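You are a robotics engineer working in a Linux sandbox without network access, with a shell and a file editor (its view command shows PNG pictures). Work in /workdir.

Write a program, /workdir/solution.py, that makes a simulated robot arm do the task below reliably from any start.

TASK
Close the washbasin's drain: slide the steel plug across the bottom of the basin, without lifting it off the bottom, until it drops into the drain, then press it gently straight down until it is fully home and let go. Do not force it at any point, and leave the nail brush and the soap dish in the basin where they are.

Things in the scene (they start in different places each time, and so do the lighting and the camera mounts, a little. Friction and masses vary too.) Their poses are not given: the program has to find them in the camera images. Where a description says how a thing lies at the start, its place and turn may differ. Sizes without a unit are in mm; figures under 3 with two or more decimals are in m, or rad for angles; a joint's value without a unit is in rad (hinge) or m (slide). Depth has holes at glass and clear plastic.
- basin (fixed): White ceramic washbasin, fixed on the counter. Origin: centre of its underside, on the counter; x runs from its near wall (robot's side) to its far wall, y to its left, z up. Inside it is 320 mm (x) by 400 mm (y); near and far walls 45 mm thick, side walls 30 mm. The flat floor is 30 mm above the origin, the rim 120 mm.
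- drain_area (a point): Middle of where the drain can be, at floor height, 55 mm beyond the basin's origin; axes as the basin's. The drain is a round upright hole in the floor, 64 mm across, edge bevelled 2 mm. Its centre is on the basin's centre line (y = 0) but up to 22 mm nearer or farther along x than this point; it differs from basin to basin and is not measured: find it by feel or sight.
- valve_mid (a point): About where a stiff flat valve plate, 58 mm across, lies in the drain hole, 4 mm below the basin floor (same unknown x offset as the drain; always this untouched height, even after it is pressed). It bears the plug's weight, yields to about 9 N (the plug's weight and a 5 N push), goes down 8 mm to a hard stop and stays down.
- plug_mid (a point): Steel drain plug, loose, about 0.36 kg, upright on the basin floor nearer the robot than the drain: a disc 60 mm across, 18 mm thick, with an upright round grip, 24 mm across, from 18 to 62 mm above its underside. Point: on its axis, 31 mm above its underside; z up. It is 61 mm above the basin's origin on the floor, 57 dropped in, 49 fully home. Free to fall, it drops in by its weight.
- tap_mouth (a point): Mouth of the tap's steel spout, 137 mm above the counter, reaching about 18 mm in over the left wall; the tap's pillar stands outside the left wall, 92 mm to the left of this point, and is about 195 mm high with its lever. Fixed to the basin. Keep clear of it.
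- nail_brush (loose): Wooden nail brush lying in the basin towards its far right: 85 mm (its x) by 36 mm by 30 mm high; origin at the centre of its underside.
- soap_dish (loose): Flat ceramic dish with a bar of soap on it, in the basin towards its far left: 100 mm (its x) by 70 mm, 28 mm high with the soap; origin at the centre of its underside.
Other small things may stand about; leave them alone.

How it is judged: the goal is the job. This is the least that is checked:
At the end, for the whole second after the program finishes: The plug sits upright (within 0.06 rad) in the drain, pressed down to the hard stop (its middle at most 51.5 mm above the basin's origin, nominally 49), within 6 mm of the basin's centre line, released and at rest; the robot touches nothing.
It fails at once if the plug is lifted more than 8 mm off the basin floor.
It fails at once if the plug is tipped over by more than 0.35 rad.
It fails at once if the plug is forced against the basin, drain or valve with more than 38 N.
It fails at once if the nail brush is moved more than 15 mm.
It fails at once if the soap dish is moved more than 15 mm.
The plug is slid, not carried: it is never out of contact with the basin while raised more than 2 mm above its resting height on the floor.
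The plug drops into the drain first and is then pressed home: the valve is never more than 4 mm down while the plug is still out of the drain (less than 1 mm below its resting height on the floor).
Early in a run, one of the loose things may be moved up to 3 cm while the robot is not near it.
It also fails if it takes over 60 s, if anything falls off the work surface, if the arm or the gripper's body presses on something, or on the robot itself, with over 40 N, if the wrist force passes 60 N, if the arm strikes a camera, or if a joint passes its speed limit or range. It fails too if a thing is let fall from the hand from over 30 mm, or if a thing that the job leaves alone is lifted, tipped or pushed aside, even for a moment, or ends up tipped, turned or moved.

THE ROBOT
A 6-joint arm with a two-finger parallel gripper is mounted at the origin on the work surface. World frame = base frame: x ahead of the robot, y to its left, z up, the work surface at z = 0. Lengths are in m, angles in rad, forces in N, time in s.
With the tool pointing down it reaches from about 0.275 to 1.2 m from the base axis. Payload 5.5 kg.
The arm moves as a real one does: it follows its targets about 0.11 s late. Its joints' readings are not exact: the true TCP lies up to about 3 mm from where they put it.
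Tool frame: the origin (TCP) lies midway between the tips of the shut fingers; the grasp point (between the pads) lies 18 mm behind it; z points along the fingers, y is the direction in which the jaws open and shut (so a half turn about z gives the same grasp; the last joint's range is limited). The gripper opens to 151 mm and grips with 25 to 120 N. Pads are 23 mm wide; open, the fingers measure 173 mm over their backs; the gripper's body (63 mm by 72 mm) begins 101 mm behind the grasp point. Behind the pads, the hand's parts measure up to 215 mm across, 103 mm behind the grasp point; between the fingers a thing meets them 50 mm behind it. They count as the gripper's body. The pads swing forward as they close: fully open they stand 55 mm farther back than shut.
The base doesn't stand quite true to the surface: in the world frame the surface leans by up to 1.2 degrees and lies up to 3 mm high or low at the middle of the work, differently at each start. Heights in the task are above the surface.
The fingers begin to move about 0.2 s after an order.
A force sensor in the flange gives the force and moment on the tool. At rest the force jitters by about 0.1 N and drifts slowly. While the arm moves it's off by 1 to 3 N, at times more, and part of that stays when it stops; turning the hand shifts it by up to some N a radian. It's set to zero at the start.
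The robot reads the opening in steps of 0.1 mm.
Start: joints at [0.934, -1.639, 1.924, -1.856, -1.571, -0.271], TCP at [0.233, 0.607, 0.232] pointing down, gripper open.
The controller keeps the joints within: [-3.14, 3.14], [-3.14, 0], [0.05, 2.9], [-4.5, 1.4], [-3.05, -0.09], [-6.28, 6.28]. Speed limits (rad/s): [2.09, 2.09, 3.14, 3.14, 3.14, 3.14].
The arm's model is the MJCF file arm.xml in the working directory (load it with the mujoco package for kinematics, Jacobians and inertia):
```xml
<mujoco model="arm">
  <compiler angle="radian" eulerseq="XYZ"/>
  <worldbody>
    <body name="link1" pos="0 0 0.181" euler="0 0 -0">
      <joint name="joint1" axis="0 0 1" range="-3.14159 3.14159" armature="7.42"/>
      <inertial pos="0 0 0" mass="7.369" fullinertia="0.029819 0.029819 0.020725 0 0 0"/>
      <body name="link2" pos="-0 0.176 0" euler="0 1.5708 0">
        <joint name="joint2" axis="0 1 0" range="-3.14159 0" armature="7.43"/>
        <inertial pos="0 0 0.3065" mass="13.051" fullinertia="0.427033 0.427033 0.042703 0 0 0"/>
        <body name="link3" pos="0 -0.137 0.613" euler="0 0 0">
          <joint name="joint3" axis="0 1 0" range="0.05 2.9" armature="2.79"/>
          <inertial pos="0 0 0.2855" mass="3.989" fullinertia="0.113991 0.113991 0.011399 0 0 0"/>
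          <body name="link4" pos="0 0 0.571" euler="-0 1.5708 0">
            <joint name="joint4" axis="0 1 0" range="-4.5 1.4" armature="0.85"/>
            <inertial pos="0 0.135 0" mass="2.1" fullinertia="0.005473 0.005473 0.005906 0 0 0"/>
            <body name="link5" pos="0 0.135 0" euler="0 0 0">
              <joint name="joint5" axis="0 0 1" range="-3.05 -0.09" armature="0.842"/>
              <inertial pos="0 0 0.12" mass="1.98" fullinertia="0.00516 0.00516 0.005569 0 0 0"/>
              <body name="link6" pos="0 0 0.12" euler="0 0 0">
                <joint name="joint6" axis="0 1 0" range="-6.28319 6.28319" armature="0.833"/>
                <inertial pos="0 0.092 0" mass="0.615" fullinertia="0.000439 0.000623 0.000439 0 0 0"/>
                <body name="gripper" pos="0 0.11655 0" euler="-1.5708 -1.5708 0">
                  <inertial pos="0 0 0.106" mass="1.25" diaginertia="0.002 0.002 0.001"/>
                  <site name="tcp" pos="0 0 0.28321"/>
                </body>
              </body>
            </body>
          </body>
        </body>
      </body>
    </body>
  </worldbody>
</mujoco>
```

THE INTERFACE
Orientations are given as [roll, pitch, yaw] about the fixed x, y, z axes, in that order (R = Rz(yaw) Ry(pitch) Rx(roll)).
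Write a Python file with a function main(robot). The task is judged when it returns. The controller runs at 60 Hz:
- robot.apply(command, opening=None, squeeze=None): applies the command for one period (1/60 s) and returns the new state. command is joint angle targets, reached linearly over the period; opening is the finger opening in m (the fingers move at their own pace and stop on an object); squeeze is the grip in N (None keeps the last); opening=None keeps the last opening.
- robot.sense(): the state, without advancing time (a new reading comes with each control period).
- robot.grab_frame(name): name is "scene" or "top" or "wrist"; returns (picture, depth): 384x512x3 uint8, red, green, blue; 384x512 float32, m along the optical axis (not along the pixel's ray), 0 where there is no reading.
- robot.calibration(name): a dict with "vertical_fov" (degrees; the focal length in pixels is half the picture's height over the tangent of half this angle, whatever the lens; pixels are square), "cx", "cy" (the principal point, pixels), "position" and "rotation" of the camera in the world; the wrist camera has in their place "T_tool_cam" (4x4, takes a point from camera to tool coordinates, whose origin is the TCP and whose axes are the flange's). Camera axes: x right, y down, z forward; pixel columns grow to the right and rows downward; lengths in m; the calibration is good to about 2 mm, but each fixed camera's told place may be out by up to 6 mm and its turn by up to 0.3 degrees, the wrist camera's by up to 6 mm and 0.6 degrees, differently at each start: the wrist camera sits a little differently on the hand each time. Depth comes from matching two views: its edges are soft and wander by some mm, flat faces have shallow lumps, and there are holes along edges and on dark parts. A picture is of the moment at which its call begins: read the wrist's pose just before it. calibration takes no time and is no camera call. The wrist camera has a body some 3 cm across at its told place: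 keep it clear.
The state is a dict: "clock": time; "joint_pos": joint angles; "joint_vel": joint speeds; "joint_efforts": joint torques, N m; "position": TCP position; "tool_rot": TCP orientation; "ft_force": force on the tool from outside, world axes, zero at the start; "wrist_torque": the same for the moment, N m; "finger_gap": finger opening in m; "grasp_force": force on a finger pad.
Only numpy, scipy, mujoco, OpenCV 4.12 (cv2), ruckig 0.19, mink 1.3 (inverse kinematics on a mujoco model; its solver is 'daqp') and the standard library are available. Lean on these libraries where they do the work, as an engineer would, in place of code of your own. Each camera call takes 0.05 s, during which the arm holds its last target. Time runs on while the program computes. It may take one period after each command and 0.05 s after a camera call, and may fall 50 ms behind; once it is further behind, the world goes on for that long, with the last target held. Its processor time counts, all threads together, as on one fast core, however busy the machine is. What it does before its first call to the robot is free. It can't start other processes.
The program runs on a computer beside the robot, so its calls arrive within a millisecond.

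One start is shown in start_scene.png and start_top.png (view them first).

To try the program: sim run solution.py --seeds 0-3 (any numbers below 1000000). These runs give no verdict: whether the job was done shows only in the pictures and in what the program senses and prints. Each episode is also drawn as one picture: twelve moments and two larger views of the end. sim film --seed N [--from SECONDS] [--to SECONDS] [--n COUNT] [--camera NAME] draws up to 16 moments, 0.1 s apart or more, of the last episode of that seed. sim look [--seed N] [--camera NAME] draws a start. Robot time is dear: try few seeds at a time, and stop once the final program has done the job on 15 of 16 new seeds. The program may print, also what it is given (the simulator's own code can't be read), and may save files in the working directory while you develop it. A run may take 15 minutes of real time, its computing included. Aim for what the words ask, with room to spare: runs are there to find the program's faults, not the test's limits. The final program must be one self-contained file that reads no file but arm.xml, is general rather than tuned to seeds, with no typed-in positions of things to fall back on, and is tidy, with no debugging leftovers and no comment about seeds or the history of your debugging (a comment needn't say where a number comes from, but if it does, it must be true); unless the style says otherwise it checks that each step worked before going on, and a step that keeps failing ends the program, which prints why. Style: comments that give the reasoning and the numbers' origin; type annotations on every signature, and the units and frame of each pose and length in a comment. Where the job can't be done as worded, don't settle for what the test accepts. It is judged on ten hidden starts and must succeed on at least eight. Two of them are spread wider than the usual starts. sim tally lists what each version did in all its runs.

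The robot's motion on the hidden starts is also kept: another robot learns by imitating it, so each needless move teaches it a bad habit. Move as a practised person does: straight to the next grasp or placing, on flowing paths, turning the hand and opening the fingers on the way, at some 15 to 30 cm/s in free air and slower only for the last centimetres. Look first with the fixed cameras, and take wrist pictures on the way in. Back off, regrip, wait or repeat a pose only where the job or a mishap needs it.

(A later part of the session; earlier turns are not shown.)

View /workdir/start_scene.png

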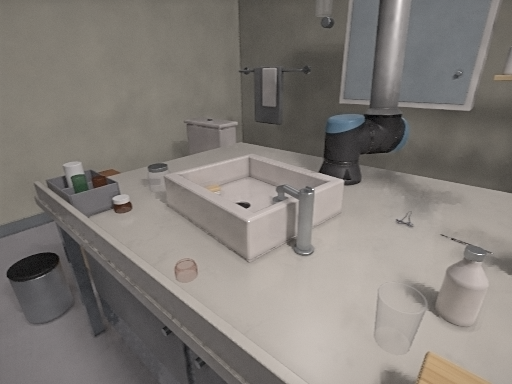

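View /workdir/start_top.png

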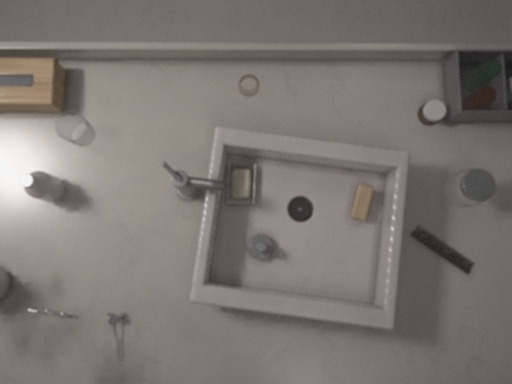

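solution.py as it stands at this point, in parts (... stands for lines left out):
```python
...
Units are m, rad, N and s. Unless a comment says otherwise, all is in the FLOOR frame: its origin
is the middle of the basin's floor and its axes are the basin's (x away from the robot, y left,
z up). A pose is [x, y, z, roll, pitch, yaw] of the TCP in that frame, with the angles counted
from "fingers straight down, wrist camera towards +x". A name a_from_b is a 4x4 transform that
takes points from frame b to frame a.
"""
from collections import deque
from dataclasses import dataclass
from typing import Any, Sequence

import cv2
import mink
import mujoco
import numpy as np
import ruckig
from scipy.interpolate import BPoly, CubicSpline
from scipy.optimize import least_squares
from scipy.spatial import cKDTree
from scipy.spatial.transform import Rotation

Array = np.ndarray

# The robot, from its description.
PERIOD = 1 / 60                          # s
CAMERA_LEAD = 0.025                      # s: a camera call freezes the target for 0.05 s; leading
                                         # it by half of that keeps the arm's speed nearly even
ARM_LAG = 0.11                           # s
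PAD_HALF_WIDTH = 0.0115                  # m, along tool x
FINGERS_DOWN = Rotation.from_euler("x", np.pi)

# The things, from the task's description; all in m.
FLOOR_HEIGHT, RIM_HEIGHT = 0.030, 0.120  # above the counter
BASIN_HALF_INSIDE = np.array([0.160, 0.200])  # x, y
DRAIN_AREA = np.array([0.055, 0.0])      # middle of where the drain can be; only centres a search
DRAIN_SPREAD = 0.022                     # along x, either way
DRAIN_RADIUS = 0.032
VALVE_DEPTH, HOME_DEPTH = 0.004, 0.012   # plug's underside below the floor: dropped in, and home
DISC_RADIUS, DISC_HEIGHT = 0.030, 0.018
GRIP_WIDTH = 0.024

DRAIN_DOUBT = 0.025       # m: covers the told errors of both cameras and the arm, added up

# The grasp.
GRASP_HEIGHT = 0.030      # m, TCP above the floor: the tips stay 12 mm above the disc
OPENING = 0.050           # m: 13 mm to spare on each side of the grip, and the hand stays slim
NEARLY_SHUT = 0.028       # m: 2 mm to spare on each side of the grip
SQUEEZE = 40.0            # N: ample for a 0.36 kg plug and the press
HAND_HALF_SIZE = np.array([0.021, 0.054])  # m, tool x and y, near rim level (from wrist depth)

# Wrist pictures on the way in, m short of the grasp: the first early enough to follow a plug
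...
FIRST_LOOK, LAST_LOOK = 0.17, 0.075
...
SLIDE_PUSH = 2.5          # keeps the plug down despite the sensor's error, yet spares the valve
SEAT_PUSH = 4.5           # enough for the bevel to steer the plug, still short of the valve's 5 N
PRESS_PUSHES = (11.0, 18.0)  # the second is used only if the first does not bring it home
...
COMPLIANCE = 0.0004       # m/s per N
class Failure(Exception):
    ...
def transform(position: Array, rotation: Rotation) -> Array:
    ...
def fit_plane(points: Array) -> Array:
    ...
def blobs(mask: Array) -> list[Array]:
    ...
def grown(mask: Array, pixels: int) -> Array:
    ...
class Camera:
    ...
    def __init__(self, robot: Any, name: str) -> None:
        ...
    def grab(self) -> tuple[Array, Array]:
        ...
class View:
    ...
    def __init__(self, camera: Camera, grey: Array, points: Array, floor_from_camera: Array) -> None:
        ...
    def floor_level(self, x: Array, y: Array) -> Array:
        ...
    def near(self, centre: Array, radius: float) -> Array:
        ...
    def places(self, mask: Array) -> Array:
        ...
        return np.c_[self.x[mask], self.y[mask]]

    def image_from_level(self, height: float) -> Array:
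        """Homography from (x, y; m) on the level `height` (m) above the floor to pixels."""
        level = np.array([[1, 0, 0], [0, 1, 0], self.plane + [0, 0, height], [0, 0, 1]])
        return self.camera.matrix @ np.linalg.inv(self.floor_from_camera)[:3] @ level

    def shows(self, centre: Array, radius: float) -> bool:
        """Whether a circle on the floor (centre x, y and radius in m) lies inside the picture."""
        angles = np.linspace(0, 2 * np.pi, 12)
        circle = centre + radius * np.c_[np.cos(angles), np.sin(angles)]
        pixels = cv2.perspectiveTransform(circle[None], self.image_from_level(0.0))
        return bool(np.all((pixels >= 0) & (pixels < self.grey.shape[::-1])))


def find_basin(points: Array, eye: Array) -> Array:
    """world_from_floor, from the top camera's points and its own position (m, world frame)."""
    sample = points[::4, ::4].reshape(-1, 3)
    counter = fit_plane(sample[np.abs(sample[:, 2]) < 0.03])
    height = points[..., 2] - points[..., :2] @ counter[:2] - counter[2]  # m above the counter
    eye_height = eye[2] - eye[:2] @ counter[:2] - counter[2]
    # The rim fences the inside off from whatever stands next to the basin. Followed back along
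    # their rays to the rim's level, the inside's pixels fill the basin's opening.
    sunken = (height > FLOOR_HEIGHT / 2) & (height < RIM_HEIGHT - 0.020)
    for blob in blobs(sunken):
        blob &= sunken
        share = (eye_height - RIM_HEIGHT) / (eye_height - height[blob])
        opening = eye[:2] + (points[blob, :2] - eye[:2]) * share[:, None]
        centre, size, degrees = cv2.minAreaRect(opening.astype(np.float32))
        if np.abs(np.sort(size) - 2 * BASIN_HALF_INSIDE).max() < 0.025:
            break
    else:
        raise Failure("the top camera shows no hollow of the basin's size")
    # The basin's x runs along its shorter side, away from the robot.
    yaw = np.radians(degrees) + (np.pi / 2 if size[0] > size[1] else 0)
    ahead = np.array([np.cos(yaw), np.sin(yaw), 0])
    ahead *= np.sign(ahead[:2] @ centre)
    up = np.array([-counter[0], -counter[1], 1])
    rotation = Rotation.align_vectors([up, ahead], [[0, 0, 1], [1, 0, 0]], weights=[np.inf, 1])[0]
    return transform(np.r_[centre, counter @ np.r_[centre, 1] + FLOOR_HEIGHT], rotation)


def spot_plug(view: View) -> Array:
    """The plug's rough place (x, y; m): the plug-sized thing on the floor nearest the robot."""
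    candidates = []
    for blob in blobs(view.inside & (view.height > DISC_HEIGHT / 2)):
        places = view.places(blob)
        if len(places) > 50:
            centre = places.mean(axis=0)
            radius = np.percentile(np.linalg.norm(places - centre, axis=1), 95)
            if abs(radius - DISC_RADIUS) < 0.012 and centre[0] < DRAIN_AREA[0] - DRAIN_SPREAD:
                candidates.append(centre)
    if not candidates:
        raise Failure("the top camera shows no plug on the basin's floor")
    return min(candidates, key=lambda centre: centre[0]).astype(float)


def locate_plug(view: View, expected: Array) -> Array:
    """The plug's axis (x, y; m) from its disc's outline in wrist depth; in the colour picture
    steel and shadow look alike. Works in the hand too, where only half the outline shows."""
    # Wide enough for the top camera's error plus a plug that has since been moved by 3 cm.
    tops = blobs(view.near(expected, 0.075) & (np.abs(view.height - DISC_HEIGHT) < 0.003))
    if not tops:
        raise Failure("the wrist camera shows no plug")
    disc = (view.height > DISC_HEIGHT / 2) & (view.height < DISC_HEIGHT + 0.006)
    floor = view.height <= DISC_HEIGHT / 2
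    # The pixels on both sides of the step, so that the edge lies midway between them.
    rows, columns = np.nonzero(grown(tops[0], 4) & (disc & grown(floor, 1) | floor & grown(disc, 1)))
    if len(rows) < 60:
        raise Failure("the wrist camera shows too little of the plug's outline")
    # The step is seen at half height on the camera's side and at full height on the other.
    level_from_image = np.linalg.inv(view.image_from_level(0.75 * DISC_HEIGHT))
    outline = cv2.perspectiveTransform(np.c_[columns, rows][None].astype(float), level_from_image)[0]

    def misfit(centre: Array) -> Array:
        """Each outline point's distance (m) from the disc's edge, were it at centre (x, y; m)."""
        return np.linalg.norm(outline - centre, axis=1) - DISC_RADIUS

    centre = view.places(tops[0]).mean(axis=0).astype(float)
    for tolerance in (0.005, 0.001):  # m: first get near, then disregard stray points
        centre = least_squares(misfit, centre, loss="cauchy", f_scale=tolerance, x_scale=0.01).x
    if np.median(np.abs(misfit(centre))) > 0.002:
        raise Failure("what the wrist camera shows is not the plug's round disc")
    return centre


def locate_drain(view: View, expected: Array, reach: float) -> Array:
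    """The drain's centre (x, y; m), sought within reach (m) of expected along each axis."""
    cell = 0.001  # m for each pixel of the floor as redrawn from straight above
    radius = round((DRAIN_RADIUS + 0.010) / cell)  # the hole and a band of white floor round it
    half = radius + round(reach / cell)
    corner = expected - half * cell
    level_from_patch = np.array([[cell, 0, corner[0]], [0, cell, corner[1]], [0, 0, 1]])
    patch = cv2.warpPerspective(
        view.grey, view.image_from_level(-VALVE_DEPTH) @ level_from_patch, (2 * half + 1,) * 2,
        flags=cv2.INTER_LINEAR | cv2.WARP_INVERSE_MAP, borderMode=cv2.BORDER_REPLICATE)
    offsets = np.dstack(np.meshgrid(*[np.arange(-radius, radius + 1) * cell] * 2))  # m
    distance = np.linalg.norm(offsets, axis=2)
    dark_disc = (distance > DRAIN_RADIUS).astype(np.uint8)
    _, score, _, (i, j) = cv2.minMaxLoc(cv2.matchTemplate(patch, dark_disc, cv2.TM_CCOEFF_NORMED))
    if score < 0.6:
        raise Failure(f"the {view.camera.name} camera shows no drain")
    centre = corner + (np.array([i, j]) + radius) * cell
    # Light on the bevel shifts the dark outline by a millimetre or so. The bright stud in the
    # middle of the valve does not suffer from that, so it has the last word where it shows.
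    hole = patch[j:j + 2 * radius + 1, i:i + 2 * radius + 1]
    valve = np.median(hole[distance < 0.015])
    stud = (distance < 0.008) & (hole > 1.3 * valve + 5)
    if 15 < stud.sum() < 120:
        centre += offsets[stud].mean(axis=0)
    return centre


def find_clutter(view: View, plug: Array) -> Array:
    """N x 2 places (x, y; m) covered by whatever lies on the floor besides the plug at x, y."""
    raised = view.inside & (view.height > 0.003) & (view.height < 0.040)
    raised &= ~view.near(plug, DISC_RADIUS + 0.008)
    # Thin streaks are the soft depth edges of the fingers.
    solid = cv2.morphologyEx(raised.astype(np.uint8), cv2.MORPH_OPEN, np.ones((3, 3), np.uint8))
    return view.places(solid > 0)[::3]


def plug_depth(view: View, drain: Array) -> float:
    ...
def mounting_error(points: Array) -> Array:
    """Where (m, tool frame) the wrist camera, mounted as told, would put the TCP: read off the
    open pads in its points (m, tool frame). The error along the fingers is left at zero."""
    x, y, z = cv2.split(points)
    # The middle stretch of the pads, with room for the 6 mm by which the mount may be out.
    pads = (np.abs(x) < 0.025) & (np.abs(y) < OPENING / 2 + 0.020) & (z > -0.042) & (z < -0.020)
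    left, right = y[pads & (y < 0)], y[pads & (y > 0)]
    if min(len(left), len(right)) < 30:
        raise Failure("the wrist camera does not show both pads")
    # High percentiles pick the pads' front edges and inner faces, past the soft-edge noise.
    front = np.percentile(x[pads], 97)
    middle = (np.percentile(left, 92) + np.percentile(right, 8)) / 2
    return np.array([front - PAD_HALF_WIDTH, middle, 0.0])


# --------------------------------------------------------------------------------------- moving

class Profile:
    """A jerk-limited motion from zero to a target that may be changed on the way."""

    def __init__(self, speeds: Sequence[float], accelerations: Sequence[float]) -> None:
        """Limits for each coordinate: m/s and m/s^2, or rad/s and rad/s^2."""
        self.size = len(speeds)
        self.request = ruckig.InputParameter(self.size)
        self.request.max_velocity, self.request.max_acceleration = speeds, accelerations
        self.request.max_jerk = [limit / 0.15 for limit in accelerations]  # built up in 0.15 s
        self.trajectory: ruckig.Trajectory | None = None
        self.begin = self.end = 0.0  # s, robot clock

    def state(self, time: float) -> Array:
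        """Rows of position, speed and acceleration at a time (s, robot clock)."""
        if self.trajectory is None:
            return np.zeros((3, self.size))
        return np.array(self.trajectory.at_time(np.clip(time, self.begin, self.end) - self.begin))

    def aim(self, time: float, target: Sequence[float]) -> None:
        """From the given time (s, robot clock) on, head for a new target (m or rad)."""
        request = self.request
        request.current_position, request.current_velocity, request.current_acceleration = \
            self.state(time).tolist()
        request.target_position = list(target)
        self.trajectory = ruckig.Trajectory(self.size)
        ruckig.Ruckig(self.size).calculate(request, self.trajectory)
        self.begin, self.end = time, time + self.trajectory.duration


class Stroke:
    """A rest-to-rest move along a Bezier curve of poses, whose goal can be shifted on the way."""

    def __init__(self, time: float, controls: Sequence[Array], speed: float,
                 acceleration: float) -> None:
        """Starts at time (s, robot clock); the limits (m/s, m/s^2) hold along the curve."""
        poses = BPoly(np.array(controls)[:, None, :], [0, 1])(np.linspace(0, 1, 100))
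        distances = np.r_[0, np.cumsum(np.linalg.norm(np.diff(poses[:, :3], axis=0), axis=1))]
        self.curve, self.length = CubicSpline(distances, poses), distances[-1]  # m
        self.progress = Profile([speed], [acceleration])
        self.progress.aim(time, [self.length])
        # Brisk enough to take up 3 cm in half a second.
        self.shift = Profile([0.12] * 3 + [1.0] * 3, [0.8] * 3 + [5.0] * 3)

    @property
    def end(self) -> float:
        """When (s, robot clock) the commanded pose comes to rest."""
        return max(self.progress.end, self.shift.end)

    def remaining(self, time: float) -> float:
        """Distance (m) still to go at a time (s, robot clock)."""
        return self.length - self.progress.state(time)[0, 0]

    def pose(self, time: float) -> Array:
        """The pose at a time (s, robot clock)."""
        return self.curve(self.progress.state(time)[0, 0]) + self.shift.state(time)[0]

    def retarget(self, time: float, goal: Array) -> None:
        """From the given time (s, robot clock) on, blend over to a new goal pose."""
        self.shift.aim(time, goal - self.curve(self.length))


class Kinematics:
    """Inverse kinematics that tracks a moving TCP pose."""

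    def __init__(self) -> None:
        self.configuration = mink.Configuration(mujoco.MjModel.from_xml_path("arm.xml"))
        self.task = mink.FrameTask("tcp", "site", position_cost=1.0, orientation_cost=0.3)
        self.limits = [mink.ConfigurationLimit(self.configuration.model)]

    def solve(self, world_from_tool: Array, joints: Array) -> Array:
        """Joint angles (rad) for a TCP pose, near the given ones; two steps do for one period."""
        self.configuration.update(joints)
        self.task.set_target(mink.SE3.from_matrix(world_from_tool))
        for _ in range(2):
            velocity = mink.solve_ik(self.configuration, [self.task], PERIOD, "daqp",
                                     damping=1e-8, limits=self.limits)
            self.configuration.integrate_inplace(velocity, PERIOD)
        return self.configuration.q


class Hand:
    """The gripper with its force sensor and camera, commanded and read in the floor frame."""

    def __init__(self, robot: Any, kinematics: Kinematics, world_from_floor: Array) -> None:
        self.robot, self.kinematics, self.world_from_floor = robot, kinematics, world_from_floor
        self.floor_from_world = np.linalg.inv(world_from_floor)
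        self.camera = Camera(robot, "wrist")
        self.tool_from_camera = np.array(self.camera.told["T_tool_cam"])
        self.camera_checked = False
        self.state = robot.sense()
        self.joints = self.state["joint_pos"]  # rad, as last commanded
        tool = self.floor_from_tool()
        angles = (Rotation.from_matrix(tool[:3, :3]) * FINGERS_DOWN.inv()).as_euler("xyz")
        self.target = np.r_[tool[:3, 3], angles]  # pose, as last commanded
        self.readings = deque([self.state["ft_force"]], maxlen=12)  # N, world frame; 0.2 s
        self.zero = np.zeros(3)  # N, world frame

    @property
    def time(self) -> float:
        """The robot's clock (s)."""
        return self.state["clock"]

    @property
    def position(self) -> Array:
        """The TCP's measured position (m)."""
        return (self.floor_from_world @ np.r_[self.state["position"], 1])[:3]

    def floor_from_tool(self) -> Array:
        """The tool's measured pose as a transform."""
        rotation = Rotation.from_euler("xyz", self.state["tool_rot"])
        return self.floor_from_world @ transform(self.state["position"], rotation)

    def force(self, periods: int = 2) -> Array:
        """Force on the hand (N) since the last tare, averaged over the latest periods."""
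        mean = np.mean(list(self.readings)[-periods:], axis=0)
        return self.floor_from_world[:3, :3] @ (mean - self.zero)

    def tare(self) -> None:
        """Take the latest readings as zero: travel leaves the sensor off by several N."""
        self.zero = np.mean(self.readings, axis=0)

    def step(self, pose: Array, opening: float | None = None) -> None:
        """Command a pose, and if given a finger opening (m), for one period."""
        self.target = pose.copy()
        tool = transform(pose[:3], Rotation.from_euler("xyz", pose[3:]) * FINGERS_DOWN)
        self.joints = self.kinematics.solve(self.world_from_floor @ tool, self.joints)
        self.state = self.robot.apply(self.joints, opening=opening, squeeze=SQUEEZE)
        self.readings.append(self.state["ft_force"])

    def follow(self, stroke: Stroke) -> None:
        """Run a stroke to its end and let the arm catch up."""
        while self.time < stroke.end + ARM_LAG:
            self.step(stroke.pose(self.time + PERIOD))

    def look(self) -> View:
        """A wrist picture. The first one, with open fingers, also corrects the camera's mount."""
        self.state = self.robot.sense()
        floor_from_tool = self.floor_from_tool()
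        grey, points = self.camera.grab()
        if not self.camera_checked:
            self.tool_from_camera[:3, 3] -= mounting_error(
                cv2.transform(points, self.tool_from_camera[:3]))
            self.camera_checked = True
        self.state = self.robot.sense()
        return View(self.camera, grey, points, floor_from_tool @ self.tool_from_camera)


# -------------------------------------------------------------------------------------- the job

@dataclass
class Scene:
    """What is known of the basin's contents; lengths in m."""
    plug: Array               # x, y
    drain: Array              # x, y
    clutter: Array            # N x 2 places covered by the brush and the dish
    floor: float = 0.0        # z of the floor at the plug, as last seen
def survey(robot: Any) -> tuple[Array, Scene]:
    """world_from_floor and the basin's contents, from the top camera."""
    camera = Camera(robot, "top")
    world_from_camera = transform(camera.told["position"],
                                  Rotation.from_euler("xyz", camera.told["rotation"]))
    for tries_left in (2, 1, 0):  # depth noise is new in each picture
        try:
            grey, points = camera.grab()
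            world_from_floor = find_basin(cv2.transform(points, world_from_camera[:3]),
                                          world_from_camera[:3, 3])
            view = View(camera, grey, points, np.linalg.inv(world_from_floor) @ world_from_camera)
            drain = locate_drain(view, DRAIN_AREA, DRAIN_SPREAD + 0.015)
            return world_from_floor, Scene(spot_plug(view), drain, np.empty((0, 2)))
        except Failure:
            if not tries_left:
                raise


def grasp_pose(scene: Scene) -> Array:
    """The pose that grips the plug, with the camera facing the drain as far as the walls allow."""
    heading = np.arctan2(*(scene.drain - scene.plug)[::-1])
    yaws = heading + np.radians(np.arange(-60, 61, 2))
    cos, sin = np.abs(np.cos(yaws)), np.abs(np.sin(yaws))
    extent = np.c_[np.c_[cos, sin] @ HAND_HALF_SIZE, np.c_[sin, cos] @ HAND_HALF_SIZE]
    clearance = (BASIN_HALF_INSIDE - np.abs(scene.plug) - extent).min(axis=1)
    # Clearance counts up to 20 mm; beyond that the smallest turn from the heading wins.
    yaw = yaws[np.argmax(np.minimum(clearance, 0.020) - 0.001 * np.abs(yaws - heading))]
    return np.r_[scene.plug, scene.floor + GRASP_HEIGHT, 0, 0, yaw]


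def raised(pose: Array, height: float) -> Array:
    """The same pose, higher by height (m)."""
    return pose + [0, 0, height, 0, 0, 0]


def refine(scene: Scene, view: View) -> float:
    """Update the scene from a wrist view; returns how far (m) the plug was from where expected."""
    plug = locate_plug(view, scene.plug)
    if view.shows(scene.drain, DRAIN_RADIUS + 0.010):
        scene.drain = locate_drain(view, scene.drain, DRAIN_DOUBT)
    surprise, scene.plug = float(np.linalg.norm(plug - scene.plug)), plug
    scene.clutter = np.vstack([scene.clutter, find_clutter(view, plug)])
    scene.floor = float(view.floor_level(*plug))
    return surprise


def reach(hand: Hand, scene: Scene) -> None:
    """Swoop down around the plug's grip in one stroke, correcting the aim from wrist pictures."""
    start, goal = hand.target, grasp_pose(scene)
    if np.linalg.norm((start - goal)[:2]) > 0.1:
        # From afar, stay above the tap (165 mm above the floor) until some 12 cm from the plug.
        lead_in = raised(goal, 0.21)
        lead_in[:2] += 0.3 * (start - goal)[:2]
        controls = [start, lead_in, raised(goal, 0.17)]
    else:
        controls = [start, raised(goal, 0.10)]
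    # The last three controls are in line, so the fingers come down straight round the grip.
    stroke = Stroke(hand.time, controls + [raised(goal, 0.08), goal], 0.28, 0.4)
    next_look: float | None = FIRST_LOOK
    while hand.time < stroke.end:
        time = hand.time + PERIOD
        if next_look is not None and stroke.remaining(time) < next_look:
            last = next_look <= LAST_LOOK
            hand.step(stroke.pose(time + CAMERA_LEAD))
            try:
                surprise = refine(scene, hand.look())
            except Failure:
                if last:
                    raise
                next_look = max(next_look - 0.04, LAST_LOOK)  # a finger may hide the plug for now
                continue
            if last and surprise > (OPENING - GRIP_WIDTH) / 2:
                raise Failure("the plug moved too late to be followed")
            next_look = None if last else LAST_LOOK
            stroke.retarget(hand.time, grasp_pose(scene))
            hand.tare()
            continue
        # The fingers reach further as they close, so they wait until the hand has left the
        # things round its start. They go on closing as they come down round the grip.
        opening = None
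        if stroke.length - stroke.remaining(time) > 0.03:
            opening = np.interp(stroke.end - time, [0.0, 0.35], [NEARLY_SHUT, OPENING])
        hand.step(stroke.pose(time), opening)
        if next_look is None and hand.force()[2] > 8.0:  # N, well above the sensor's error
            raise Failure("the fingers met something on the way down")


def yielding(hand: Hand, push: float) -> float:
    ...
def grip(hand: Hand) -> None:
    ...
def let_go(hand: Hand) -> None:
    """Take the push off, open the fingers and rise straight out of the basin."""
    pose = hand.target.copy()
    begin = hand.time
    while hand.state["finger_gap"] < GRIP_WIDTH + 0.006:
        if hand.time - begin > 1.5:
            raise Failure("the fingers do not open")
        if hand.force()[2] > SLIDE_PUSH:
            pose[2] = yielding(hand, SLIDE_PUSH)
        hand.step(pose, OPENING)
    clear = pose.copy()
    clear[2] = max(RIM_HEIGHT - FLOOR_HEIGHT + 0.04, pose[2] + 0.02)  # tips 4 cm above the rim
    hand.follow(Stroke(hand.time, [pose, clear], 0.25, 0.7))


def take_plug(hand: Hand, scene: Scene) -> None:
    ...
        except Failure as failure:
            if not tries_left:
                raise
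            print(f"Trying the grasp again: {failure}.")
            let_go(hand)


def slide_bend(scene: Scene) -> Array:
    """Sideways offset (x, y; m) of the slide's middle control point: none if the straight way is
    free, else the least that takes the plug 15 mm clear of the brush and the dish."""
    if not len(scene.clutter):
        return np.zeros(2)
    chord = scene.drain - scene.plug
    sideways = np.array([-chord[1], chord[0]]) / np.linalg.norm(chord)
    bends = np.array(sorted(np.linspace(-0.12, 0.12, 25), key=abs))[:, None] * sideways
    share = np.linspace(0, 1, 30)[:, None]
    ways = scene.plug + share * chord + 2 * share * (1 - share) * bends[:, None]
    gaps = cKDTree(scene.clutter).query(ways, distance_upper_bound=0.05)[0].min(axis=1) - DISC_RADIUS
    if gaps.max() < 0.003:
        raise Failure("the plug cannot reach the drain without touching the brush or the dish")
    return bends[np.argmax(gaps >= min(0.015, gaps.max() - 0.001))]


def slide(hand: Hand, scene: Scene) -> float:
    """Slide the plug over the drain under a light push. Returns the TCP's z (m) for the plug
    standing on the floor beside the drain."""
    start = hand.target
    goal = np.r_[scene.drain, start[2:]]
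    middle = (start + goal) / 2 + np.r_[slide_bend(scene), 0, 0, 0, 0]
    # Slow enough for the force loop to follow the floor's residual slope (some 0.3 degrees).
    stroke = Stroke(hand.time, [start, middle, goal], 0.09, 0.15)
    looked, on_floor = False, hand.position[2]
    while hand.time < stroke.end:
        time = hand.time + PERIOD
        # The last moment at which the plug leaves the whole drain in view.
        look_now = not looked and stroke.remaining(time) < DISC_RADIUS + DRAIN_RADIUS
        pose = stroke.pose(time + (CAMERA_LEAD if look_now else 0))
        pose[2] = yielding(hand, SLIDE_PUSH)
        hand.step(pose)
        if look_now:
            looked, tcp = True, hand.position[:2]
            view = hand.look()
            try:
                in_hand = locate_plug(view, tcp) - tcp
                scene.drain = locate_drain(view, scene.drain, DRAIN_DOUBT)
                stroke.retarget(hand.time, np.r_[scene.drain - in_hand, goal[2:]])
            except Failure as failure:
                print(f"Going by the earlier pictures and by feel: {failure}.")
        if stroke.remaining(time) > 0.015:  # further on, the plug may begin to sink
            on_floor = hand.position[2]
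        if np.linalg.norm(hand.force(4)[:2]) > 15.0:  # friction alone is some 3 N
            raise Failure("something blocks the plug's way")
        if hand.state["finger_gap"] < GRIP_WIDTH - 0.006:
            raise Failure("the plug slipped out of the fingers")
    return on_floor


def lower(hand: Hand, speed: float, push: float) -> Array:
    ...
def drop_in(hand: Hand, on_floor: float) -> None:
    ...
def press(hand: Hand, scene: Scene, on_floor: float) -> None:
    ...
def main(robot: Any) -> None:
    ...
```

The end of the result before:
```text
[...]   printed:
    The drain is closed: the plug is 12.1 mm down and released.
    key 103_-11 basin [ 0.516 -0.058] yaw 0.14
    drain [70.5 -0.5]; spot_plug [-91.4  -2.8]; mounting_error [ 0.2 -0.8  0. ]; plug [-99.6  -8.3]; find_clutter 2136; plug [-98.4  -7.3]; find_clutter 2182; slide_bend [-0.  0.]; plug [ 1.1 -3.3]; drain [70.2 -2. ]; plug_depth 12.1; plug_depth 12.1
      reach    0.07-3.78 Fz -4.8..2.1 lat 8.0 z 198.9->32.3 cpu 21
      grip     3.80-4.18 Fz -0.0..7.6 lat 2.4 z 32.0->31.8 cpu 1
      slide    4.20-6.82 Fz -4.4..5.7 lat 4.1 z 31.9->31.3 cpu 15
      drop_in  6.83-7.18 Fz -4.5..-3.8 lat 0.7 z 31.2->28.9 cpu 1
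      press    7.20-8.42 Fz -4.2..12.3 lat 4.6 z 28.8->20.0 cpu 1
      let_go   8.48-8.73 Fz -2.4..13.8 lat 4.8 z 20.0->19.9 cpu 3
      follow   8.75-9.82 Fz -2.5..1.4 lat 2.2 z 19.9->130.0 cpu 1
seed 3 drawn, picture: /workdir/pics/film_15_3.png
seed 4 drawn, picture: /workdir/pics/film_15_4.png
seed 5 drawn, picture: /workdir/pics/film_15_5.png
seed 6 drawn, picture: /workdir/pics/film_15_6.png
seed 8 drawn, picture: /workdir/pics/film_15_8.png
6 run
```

```bash
cd /workdir; cp data/r_0_0.pkl data/f7.pkl; rm data/r_0_0.pkl; cat > t8.py <<'E'
import solution as S, numpy as np, pickle, glob, cv2
from scipy.spatial.transform import Rotation as Ro
class R:
    def __init__(s,f,c): s.f=f;s.c=c
    def calibration(s,n): return s.c
    def grab_frame(s,n): return s.f
ims=[]
pics=pickle.load(open('data/f7.pkl','rb'))['pics'][:2]+[pickle.load(open(f,'rb'))['pics'][0] for f in sorted(glob.glob('data/r_*'))[:6]]
for n,s,im,dp,c in pics:
    cam=S.Camera(R((im,dp),c),'top'); g,P=cam.grab(); T=S.transform(c['position'],Ro.from_euler('xyz',c['rotation']))
    B=S.find_basin(cv2.transform(P,T[:3]),T[:3,3]); v=S.View(cam,g,P,np.linalg.inv(B)@T)
    col=cv2.applyColorMap((np.clip(np.nan_to_num(v.height+.01)/.07,0,1)*255).astype(np.uint8),cv2.COLORMAP_TURBO); col[dp==0]=0; col[~v.inside]//=2
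    r,cc=np.nonzero(v.inside); r=int(r.mean());cc=int(cc.mean())
    ims.append(cv2.resize(np.vstack([x[r-90:r+90,cc-100:cc+100] for x in (im[...,::-1],col)]),None,fx=2,fy=2,interpolation=cv2.INTER_NEAREST))
    o=[]
    for b in S.blobs(v.inside&(v.height>.009)):
        p=v.places(b)
        if len(p)>30: o.append((len(p),(p.mean(0)*1000).round().tolist(),int(1000*np.percentile(np.linalg.norm(p-p.mean(0),axis=1),95)),int(np.nanpercentile(v.height[b],95)*1000)))
    print(o)
cv2.imwrite('a.png',np.vstack([np.hstack(ims[:4]),np.hstack(ims[4:])]))
E
python t8.py
```

View /workdir/a.png

```text
[(875, [90.0, 149.0], 48, 31), (546, [86.0, -150.0], 44, 31), (466, [75.0, -46.0], 32, 59)]
[(798, [88.0, 150.0], 46, 31), (548, [85.0, -149.0], 43, 32), (474, [75.0, -46.0], 32, 58)]
[(916, [91.0, 151.0], 45, 30), (603, [69.0, -150.0], 44, 34), (446, [-87.0, -9.0], 29, 56)]
[(741, [95.0, 151.0], 40, 28), (615, [64.0, -155.0], 44, 33), (506, [-62.0, -90.0], 30, 57)]
[(822, [92.0, 151.0], 45, 30), (569, [82.0, -138.0], 43, 32), (433, [-71.0, 122.0], 29, 57)]
[(752, [97.0, 155.0], 44, 31), (543, [99.0, -137.0], 42, 33), (502, [-66.0, -77.0], 30, 60)]
[(794, [78.0, 149.0], 41, 30), (555, [82.0, -153.0], 45, 32), (471, [-91.0, -3.0], 30, 57)]
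[(814, [71.0, 151.0], 45, 29), (536, [96.0, -134.0], 42, 34), (465, [-71.0, -16.0], 29, 56)]
```

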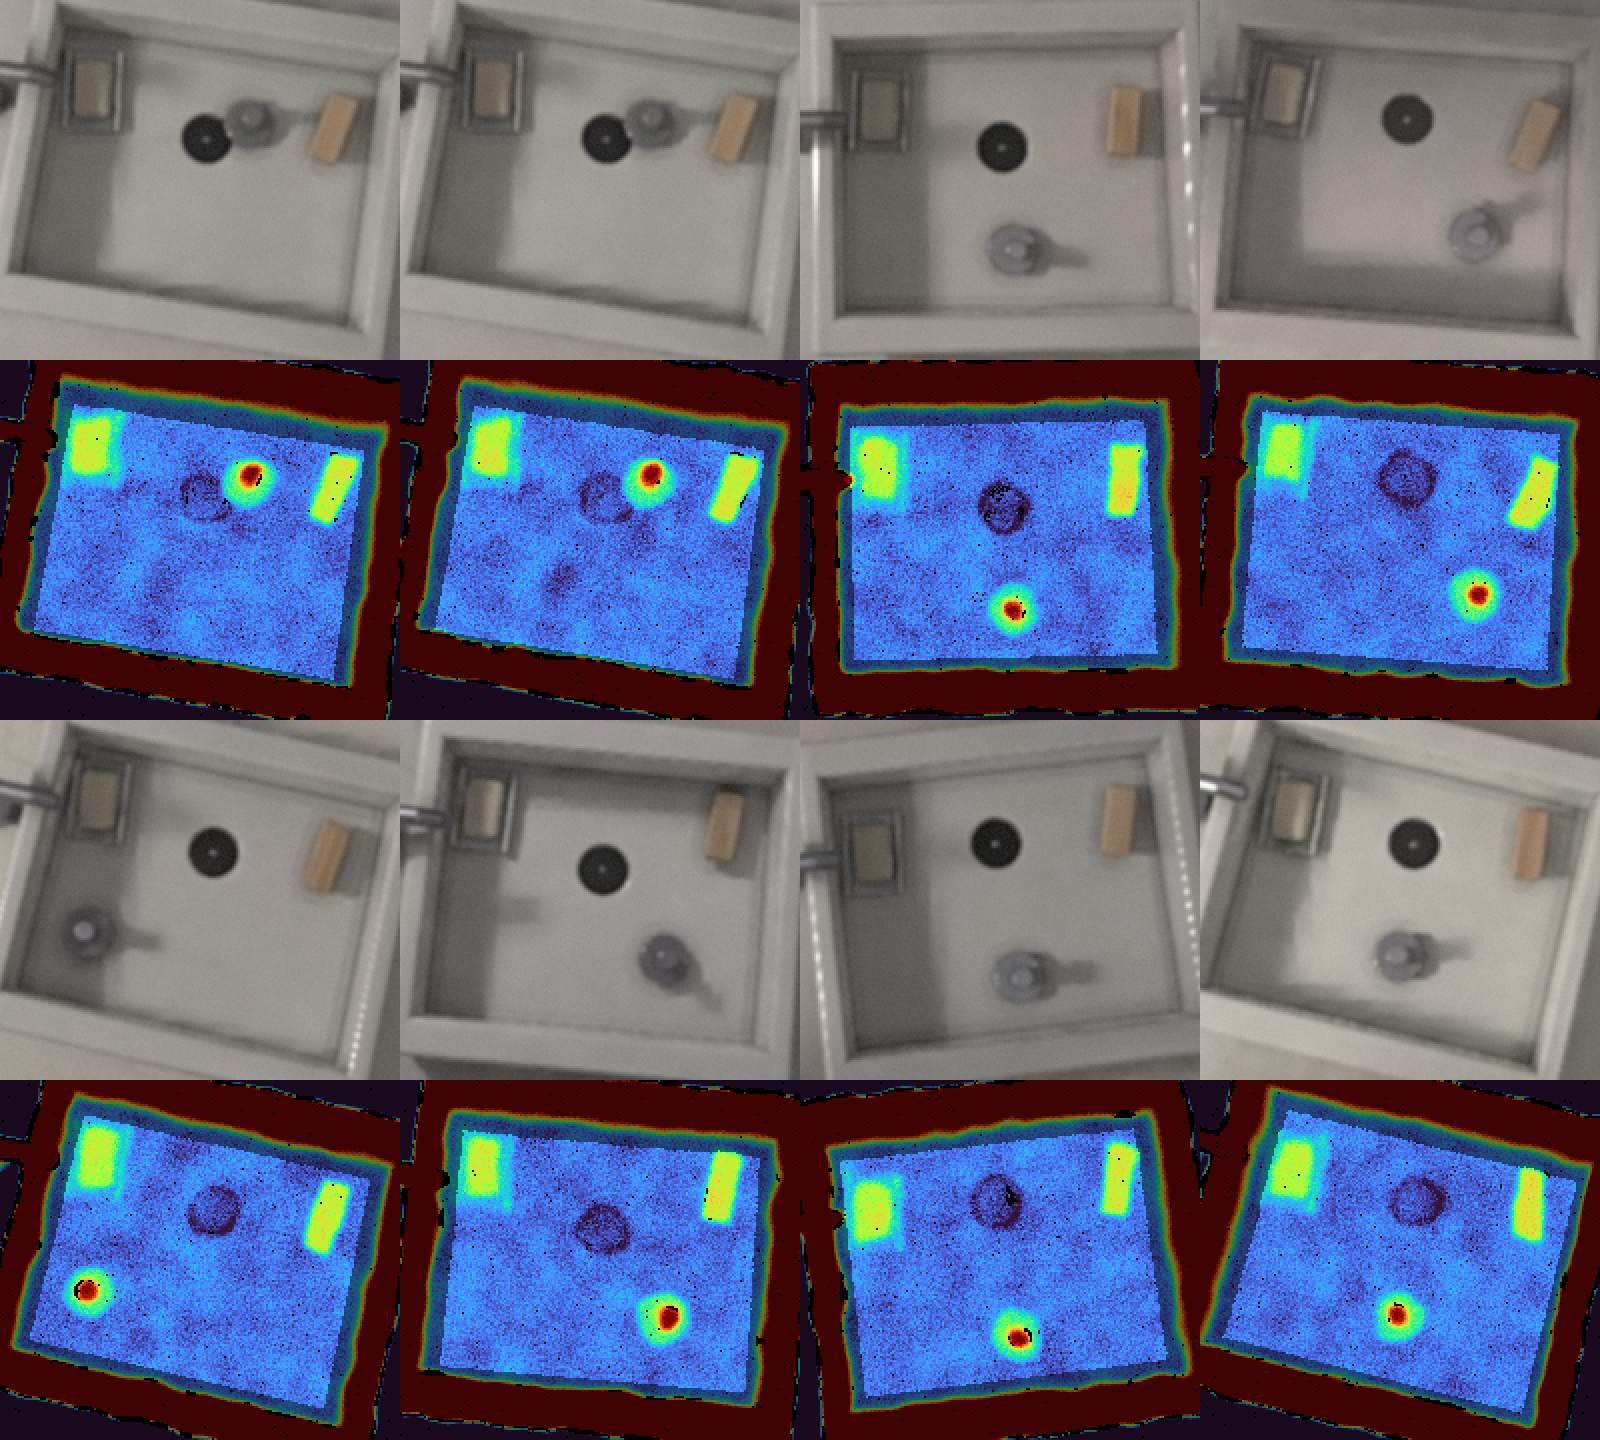

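```bash
cd /workdir; python - <<'E'
s=open('solution.py').read()
def rep(a,b):
    global s
    assert s.count(a)==1,a
    s=s.replace(a,b)
def between(a,b,new):
    global s
    i=s.index(a); j=s.index(b,i); s=s[:i]+new+s[j:]
rep("from scipy.spatial import cKDTree\n","")
rep("from dataclasses import dataclass\n","from contextlib import suppress\nfrom dataclasses import dataclass\n")
rep("GRASP_HEIGHT = 0.030      # m, TCP above the floor: the tips stay 12 mm above the disc",
    "GRASP_HEIGHT = 0.034      # m, TCP above the floor: the tips pass over the brush and the dish")
rep('''BASIN_HALF_INSIDE = ''','''WALL_HEIGHT = RIM_HEIGHT - FLOOR_HEIGHT  # above the floor
BASIN_HALF_INSIDE = ''')
rep("max(RIM_HEIGHT - FLOOR_HEIGHT + 0.04, pose[2] + 0.02)","max(WALL_HEIGHT + 0.04, pose[2] + 0.02)")
between('''
    def shows(''','''

def find_basin''','')
between('def spot_plug','def locate_plug','''def spot_plug(view: View) -> Array:
    """The plug's rough place (x, y; m), anywhere on the floor: only its grip (62 mm) stands well
    above the brush and the dish (30 mm) yet below the rim and the tap."""
    high = grown(view.height > WALL_HEIGHT - 0.010, 4)  # with their soft edges
    grips = blobs(view.inside & (view.height > 0.040) & ~high)
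    if not grips or grips[0].sum() < 20:  # the grip's top covers some 80 pixels
        raise Failure("the top camera shows no plug on the basin's floor")
    # Depth edges wander, so the whole disc gives a better middle than the slim grip.
    plug = view.near(view.places(grips[0]).mean(axis=0), DISC_RADIUS + 0.008)
    return view.places(plug & (view.height > DISC_HEIGHT / 2)).mean(axis=0).astype(float)


def find_tall_things(view: View) -> Array:
    """N x 2 places (x, y; m) that the hand must keep clear of: the walls and the tap."""
    corners = BASIN_HALF_INSIDE * [[1, 1], [1, -1], [-1, -1], [-1, 1]]
    walls = np.linspace(corners, np.roll(corners, 1, axis=0), 80).reshape(-1, 2)
    tap = view.places(view.near(np.zeros(2), 0.3) & (view.height > WALL_HEIGHT + 0.012))
    return np.vstack([walls, tap[::3]])


''')
between('def locate_drain','def find_clutter','''def locate_drain(view: View, expected: Array, doubt: float) -> Array:
    """The drain's centre (x, y; m), sought within doubt (m) of expected along each axis. The plug,
    the fingers or the picture's edge may hide part of it."""
    cell = 0.001  # m for each pixel of the floor as redrawn from straight above
    radius = round((DRAIN_RADIUS + 0.010) / cell)  # the hole and a band of white floor round it
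    half = radius + round(doubt / cell)
    corner = expected - half * cell
    level_from_patch = np.array([[cell, 0, corner[0]], [0, cell, corner[1]], [0, 0, 1]])
    bare = ~grown(view.height > DISC_HEIGHT / 2, 2)
    grey, seen = cv2.split(cv2.warpPerspective(
        np.dstack([view.grey, bare]).astype(np.float32),
        view.image_from_level(-VALVE_DEPTH) @ level_from_patch, (2 * half + 1,) * 2,
        flags=cv2.INTER_LINEAR | cv2.WARP_INVERSE_MAP))
    seen = (seen > 0.99).astype(np.float32)
    offsets = np.dstack(np.meshgrid(*[np.arange(-radius, radius + 1) * cell] * 2))  # m
    distance = np.linalg.norm(offsets, axis=2)
    hole, whole = distance < DRAIN_RADIUS, distance < radius * cell

    def total(values: Array, region: Array) -> Array:
        """Sums of the seen values over a region, for each place of the region in the patch."""
        return cv2.matchTemplate(values * seen, region.astype(np.float32), cv2.TM_CCORR)

    # Normalised correlation with a dark disc, over the seen pixels only.
    count, hole_count = total(seen, whole) + 1, total(seen, hole) + 0.5
    mean, hole_mean = total(grey, whole) / count, total(grey, hole) / hole_count
    variance = np.maximum(total(grey ** 2, whole) / count - mean ** 2, 1.0)
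    band_count = np.maximum(count - hole_count, 1.0)
    score = (mean - hole_mean) * np.sqrt(np.maximum(hole_count, 0) / band_count / variance)
    score[(hole_count < 0.25 * hole.sum()) | (band_count < 0.25 * (whole & ~hole).sum())] = 0
    _, best, _, (i, j) = cv2.minMaxLoc(score)
    if best < 0.75:
        raise Failure(f"the {view.camera.name} camera shows no drain")
    centre = corner + (np.array([i, j]) + radius) * cell
    # Light on the bevel shifts the dark outline by a millimetre or so. The bright stud in the
    # middle of the valve does not suffer from that, so it has the last word where it shows.
    window = np.s_[j:j + 2 * radius + 1, i:i + 2 * radius + 1]
    middle = distance < 0.008
    stud = middle & (grey[window] > 1.3 * hole_mean[j, i] + 5)
    if seen[window][middle].all() and 15 < stud.sum() < 120:
        centre += offsets[stud].mean(axis=0)
    return centre


''')
rep('''        self.progress = Profile([speed], [acceleration])
''','''        # A long turn slows the move: 1.5 rad/s is half the wrist's limit.
        turn = np.abs(self.curve(distances, 1)[:, 5]).max()  # rad/m
        self.progress = Profile([speed / max(1.0, speed * turn / 1.5)], [acceleration])
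''')
rep('''    clutter: Array            # N x 2 places covered by the brush and the dish
''','''    tall: Array               # N x 2 places of the walls and the tap
    clutter: Array            # N x 2 places covered by the brush and the dish
''')
rep('''            return world_from_floor, Scene(spot_plug(view), drain, np.empty((0, 2)))''',
'''            # The dish's tray is too low for this camera: clutter is left to the wrist's.
            return world_from_floor, Scene(spot_plug(view), drain, find_tall_things(view),
                                           np.empty((0, 2)))''')
between('def grasp_pose','def raised','''def grasp_pose(scene: Scene, usual_yaw: float) -> Array:
    """The pose that grips the plug, turned from usual_yaw (rad) only as far as it takes to keep
    clear of the walls and the tap, and to have the drain ahead of the wrist camera."""
    dx, dy = scene.drain - scene.plug
    heading = usual_yaw + np.angle(complex(dx, dy) * np.exp(-1j * usual_yaw))
    # Further round than 80 degrees, the hand hides the drain.
    yaws = np.append(heading + np.radians(np.arange(-80, 81, 2)), usual_yaw)
    yaws = yaws[np.abs(yaws - heading) < np.radians(81)]
    x, y = (scene.tall - scene.plug).T[:, :, None]
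    cos, sin = np.cos(yaws), np.sin(yaws)
    clearance = np.maximum(np.abs(x * cos + y * sin) - HAND_HALF_SIZE[0],
                           np.abs(y * cos - x * sin) - HAND_HALF_SIZE[1]).min(axis=0)  # m
    # In order of weight: 20 mm of clearance, the drain within 30 degrees, the least turn.
    cost = (-np.minimum(clearance, 0.020)
            + 0.004 * np.maximum(np.abs(yaws - heading) - np.radians(30), 0)
            + 0.001 * np.abs(yaws - usual_yaw))
    return np.r_[scene.plug, scene.floor + GRASP_HEIGHT, 0, 0, yaws[np.argmin(cost)]]


''')
rep('''    if view.shows(scene.drain, DRAIN_RADIUS + 0.010):
''','''    with suppress(Failure):  # a far drain may be out of this picture; the slide looks again
''')
between('    start, goal = hand.target, grasp_pose(scene)','    next_look: float','''    start = hand.target
    if np.linalg.norm(start[:2] - scene.plug) > 0.1:
        # From afar: stay above the tap (165 mm above the floor) until some 4 cm from the plug.
        goal = grasp_pose(scene, 0.0)
        lead_in = goal + 0.3 * (start - goal)
        lead_in[2] = goal[2] + 0.20
        controls = [start, lead_in, raised(goal, 0.20), raised(goal, 0.11), goal]
    else:
        goal = grasp_pose(scene, start[5])
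        controls = [start, raised(goal, 0.10), raised(goal, 0.08), raised(goal, 0.05), goal]
    # The last three controls are in line, so the fingers come down straight round the grip.
    stroke = Stroke(hand.time, controls, 0.28, 0.4)
''')
rep("max(next_look - 0.04, LAST_LOOK)  # a finger may hide the plug for now","max(next_look - 0.05, LAST_LOOK)  # the hand may hide the plug for now")
rep('''            stroke.retarget(hand.time, grasp_pose(scene))
''','''            goal = grasp_pose(scene, goal[5])
            stroke.retarget(hand.time, goal)
''')
between('def slide_bend','def slide(','''def plan_slide(scene: Scene) -> Array:
    """4 x 2 Bezier controls (x, y; m) from the plug to the drain: the straight way if it is free,
    else the shortest curve that keeps 15 mm clear of the brush, the dish and the walls."""
    cell = 0.002  # m for each pixel of the floor's map
    size = np.ceil(2 * BASIN_HALF_INSIDE / cell).astype(int)

    def cells(places: Array) -> tuple[Array, ...]:
        """Indices into the map of places (x, y; m)."""
        indices = np.clip(((places + BASIN_HALF_INSIDE) / cell).astype(int), 0, size - 1)
        return tuple(np.moveaxis(indices, -1, 0))

    free = np.ones(size, np.uint8)
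    free[cells(scene.clutter)] = 0
    to_clutter = cell * cv2.distanceTransform(free, cv2.DIST_L2, cv2.DIST_MASK_PRECISE)

    chord = scene.drain - scene.plug
    sideways = np.array([-chord[1], chord[0]]) / np.linalg.norm(chord)
    bends = np.linspace(-0.2, 0.2, 21)  # m
    along, first, second = (grid.reshape(-1, 1) for grid in np.meshgrid([1 / 3, 0], bends, bends))
    controls = np.array(np.broadcast_arrays(
        scene.plug, scene.plug + along * chord + first * sideways,
        scene.drain - along * chord + second * sideways, scene.drain))
    ways = BPoly(controls[:, None], [0, 1])(np.linspace(0, 1, 40))  # point, candidate, x and y
    # The hand reaches some 2 cm further towards a wall than the plug does.
    to_wall = (BASIN_HALF_INSIDE - np.abs(ways)).min(axis=2) - 0.02
    gaps = np.minimum(to_clutter[cells(ways)], to_wall) - DISC_RADIUS
    # Where an end of the way is tighter than 15 mm, ask for that end's gap, widening from there.
    wanted = np.minimum.reduce([gaps[end] - cell + 0.2 * np.linalg.norm(ways - ways[end], axis=2)
                                for end in (0, -1)]).clip(max=0.015)
    shortfall = (wanted - gaps).max(axis=0).clip(min=0)
    length = np.linalg.norm(np.diff(ways, axis=0), axis=2).sum(axis=0)
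    best = np.argmin(length + 30 * shortfall + 0.001 * (along[:, 0] == 0))  # ties: even pacing
    if gaps[:, best].min() < min(0.002, gaps[0, best] - 2 * cell):
        raise Failure("the plug cannot reach the drain without touching something")
    return controls[:, best]


''')
rep('''    goal = np.r_[scene.drain, start[2:]]
    middle = (start + goal) / 2 + np.r_[slide_bend(scene), 0, 0, 0, 0]
''','''    controls = [start] + [np.r_[place, start[2:]] for place in plan_slide(scene)[1:]]
''')
rep("[start, middle, goal], 0.09","controls, 0.09")
rep("np.r_[scene.drain - in_hand, goal[2:]]","np.r_[scene.drain - in_hand, start[2:]]")
rep("# The last moment at which the plug leaves the whole drain in view.","# The last moment at which the plug leaves the whole drain in view, if it ever does.")
open('solution.py','w').write(s)
E
sed -i "s/'slide_bend'/'plan_slide'/; s/np.round(np.array(o)\*1000,1) if/np.round(np.array(o)*1000,1).ravel() if/" harness.txt
cat > t9.py <<'E'
import solution as S, numpy as np, pickle, glob, cv2, time
from scipy.spatial.transform import Rotation as Ro
np.set_printoptions(precision=1,suppress=True,linewidth=200)
class R:
    def __init__(s,f,c): s.f=f;s.c=c
    def calibration(s,n): return s.c
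    def grab_frame(s,n): return s.f
mm=cv2.minMaxLoc; sc=[]
def spy(a):
    o=mm(a); sc.append(round(o[1],2)); return o
cv2.minMaxLoc=spy
for fn in ['data/f7.pkl']+sorted(glob.glob('data/r_*')):
    D=pickle.load(open(fn,'rb')); n,s,im,dp,c=D['pics'][0]; sc.clear()
    t=time.time(); B,scene=S.survey(R((im,dp),c)); t1=time.time(); g=S.grasp_pose(scene,0.); t2=time.time()
    out=[]
    for n,s,im,dp,c in D['pics'][1:4]:
        if n!='wrist': continue
        cam=S.Camera(R((im,dp),c),'wrist'); gr,P=cam.grab(); Tt=np.linalg.inv(B)@S.transform(s['position'],Ro.from_euler('xyz',s['tool_rot']))
        v=S.View(cam,gr,P,Tt@c['T_tool_cam'])
        try: t3=time.time(); out.append(S.locate_drain(v,scene.drain,.025)*1000); t4=time.time()
        except S.Failure: out.append(None)
    t5=time.time(); pl=S.plan_slide(scene); t6=time.time()
    print(fn,scene.plug*1000,scene.drain*1000,'yaw %.0f'%np.degrees(g[5]),*out,sc,'t %.3f %.3f %.3f'%(t1-t,t2-t1,t6-t5), 'tap',scene.tall[320:][scene.tall[320:,1].argmin()]*1000)
print(t4-t3)
# planner on synthetic layouts
rng=np.random.default_rng(0); tiles=[]
def rect(c,h,a):
    g=np.dstack(np.meshgrid(np.arange(-h[0],h[0],.002),np.arange(-h[1],h[1],.002))).reshape(-1,2); return g@np.array([[np.cos(a),np.sin(a)],[-np.sin(a),np.cos(a)]])+c
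n=0;fails=0
while n<300:
    dr=np.array([rng.uniform(.033,.077),0]); p=rng.uniform([-.125,-.165],[.125,.165])
    cl=np.vstack([rect(rng.uniform([-.1,-.15],[.1,.15]),h,rng.uniform(-1.5,1.5)) for h in ((.05,.035),(.0425,.018))])
    if np.linalg.norm(cl-p,axis=1).min()<.035 or np.linalg.norm(cl-dr,axis=1).min()<.04 or (abs(cl)>[.16,.2]).any(): continue
    n+=1; scn=S.Scene(p,dr,scene.tall,cl)
    try: c=S.plan_slide(scn)
    except S.Failure: c=None; fails+=1
    if c is not None and abs(np.cross(np.r_[dr-p,0],np.c_[c-p,np.zeros(4)])).max()<1e-6 : continue
    if len(tiles)<24:
        I=np.zeros((200,240,3),np.uint8); px=lambda q:(int(120-q[1]*550),int(100-q[0]*550))
        cv2.rectangle(I,px([.16,.2]),px([-.16,-.2]),(255,255,255))
        for q in cl: cv2.circle(I,px(q),1,(0,200,255))
        if c is not None:
            for q in S.BPoly(c[:,None],[0,1])(np.linspace(0,1,30)): cv2.circle(I,px(q),16,(90,90,90))
        cv2.circle(I,px(p),16,(0,255,0)); cv2.circle(I,px(dr),17,(0,0,255)); tiles.append(I)
print('no way',fails,'of',n)
cv2.imwrite('a.png',np.vstack([np.hstack(tiles[i:i+6]) for i in range(0,24,6)]))
E
python t9.py
```

View /workdir/a.png

```text
data/f7.pkl [ 75.3 -46. ] [51.1  0.5] yaw 87 [0.94] t 0.032 0.001 0.005 tap [ 68.6 192.8]
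data/r_100_-16.pkl [-86.5  -8.6] [38.9 -1.8] yaw 0 [37.5 -2.8] [38.4 -2.7] [39.3 -2.2] [0.94, 0.95, 0.95, 0.94] t 0.020 0.000 0.005 tap [ 65.9 183.4]
data/r_100_-5.pkl [-61.5 -89.9] [73.9 -0. ] yaw 4 [76.9 -4.3] [77.6 -4.1] [78.6 -2.9] [0.94, 0.96, 0.96, 0.95] t 0.019 0.000 0.005 tap [ 61.8 190. ]
data/r_101_0.pkl [-71.5 122.3] [59.9 -1.4] yaw -5 None [63.9 -3.4] [65.2 -3.8] [0.94, 0.0, 0.93, 0.88] t 0.020 0.000 0.005 tap [ 66.9 188.8]
data/r_103_-1.pkl [-65.5 -76.6] [38.3  3. ] yaw 7 [44.6 -2.3] [45.4 -1.7] [45.2 -0.2] [0.95, 0.95, 0.95, 0.95] t 0.022 0.000 0.005 tap [ 63.1 192. ]
data/r_103_-11.pkl [-91.5  -2.8] [70.5 -0.3] yaw 0 [67.4 -5.2] [68.3 -4.3] [70.4 -1.2] [0.94, 0.95, 0.96, 0.94] t 0.021 0.000 0.005 tap [ 62.9 189.3]
data/r_111_17.pkl [-70.7 -15.6] [68.5  4.6] yaw 0 [63.3 -3.7] [63.4 -3.5] [63.9 -3. ] [0.95, 0.95, 0.95, 0.93] t 0.022 0.000 0.005 tap [ 56.4 195.7]
data/r_114_36.pkl [-76.2  79.5] [48.6  0. ] yaw -3 [48.6 -8. ] [49.  -7.8] [49.8 -7.5] [0.9, 0.96, 0.92, 0.89] t 0.019 0.000 0.005 tap [ 61.3 189.5]
data/r_121_-10.pkl [ -52.4 -126.8] [61.6  3.7] yaw 59 [ 58.6 -11.2] [ 58.9 -10.1] [59.2 -7.4] [0.94, 0.96, 0.95, 0.95] t 0.020 0.000 0.005 tap [ 61.2 192.9]
0.004729747772216797
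no way 1 of 300
```

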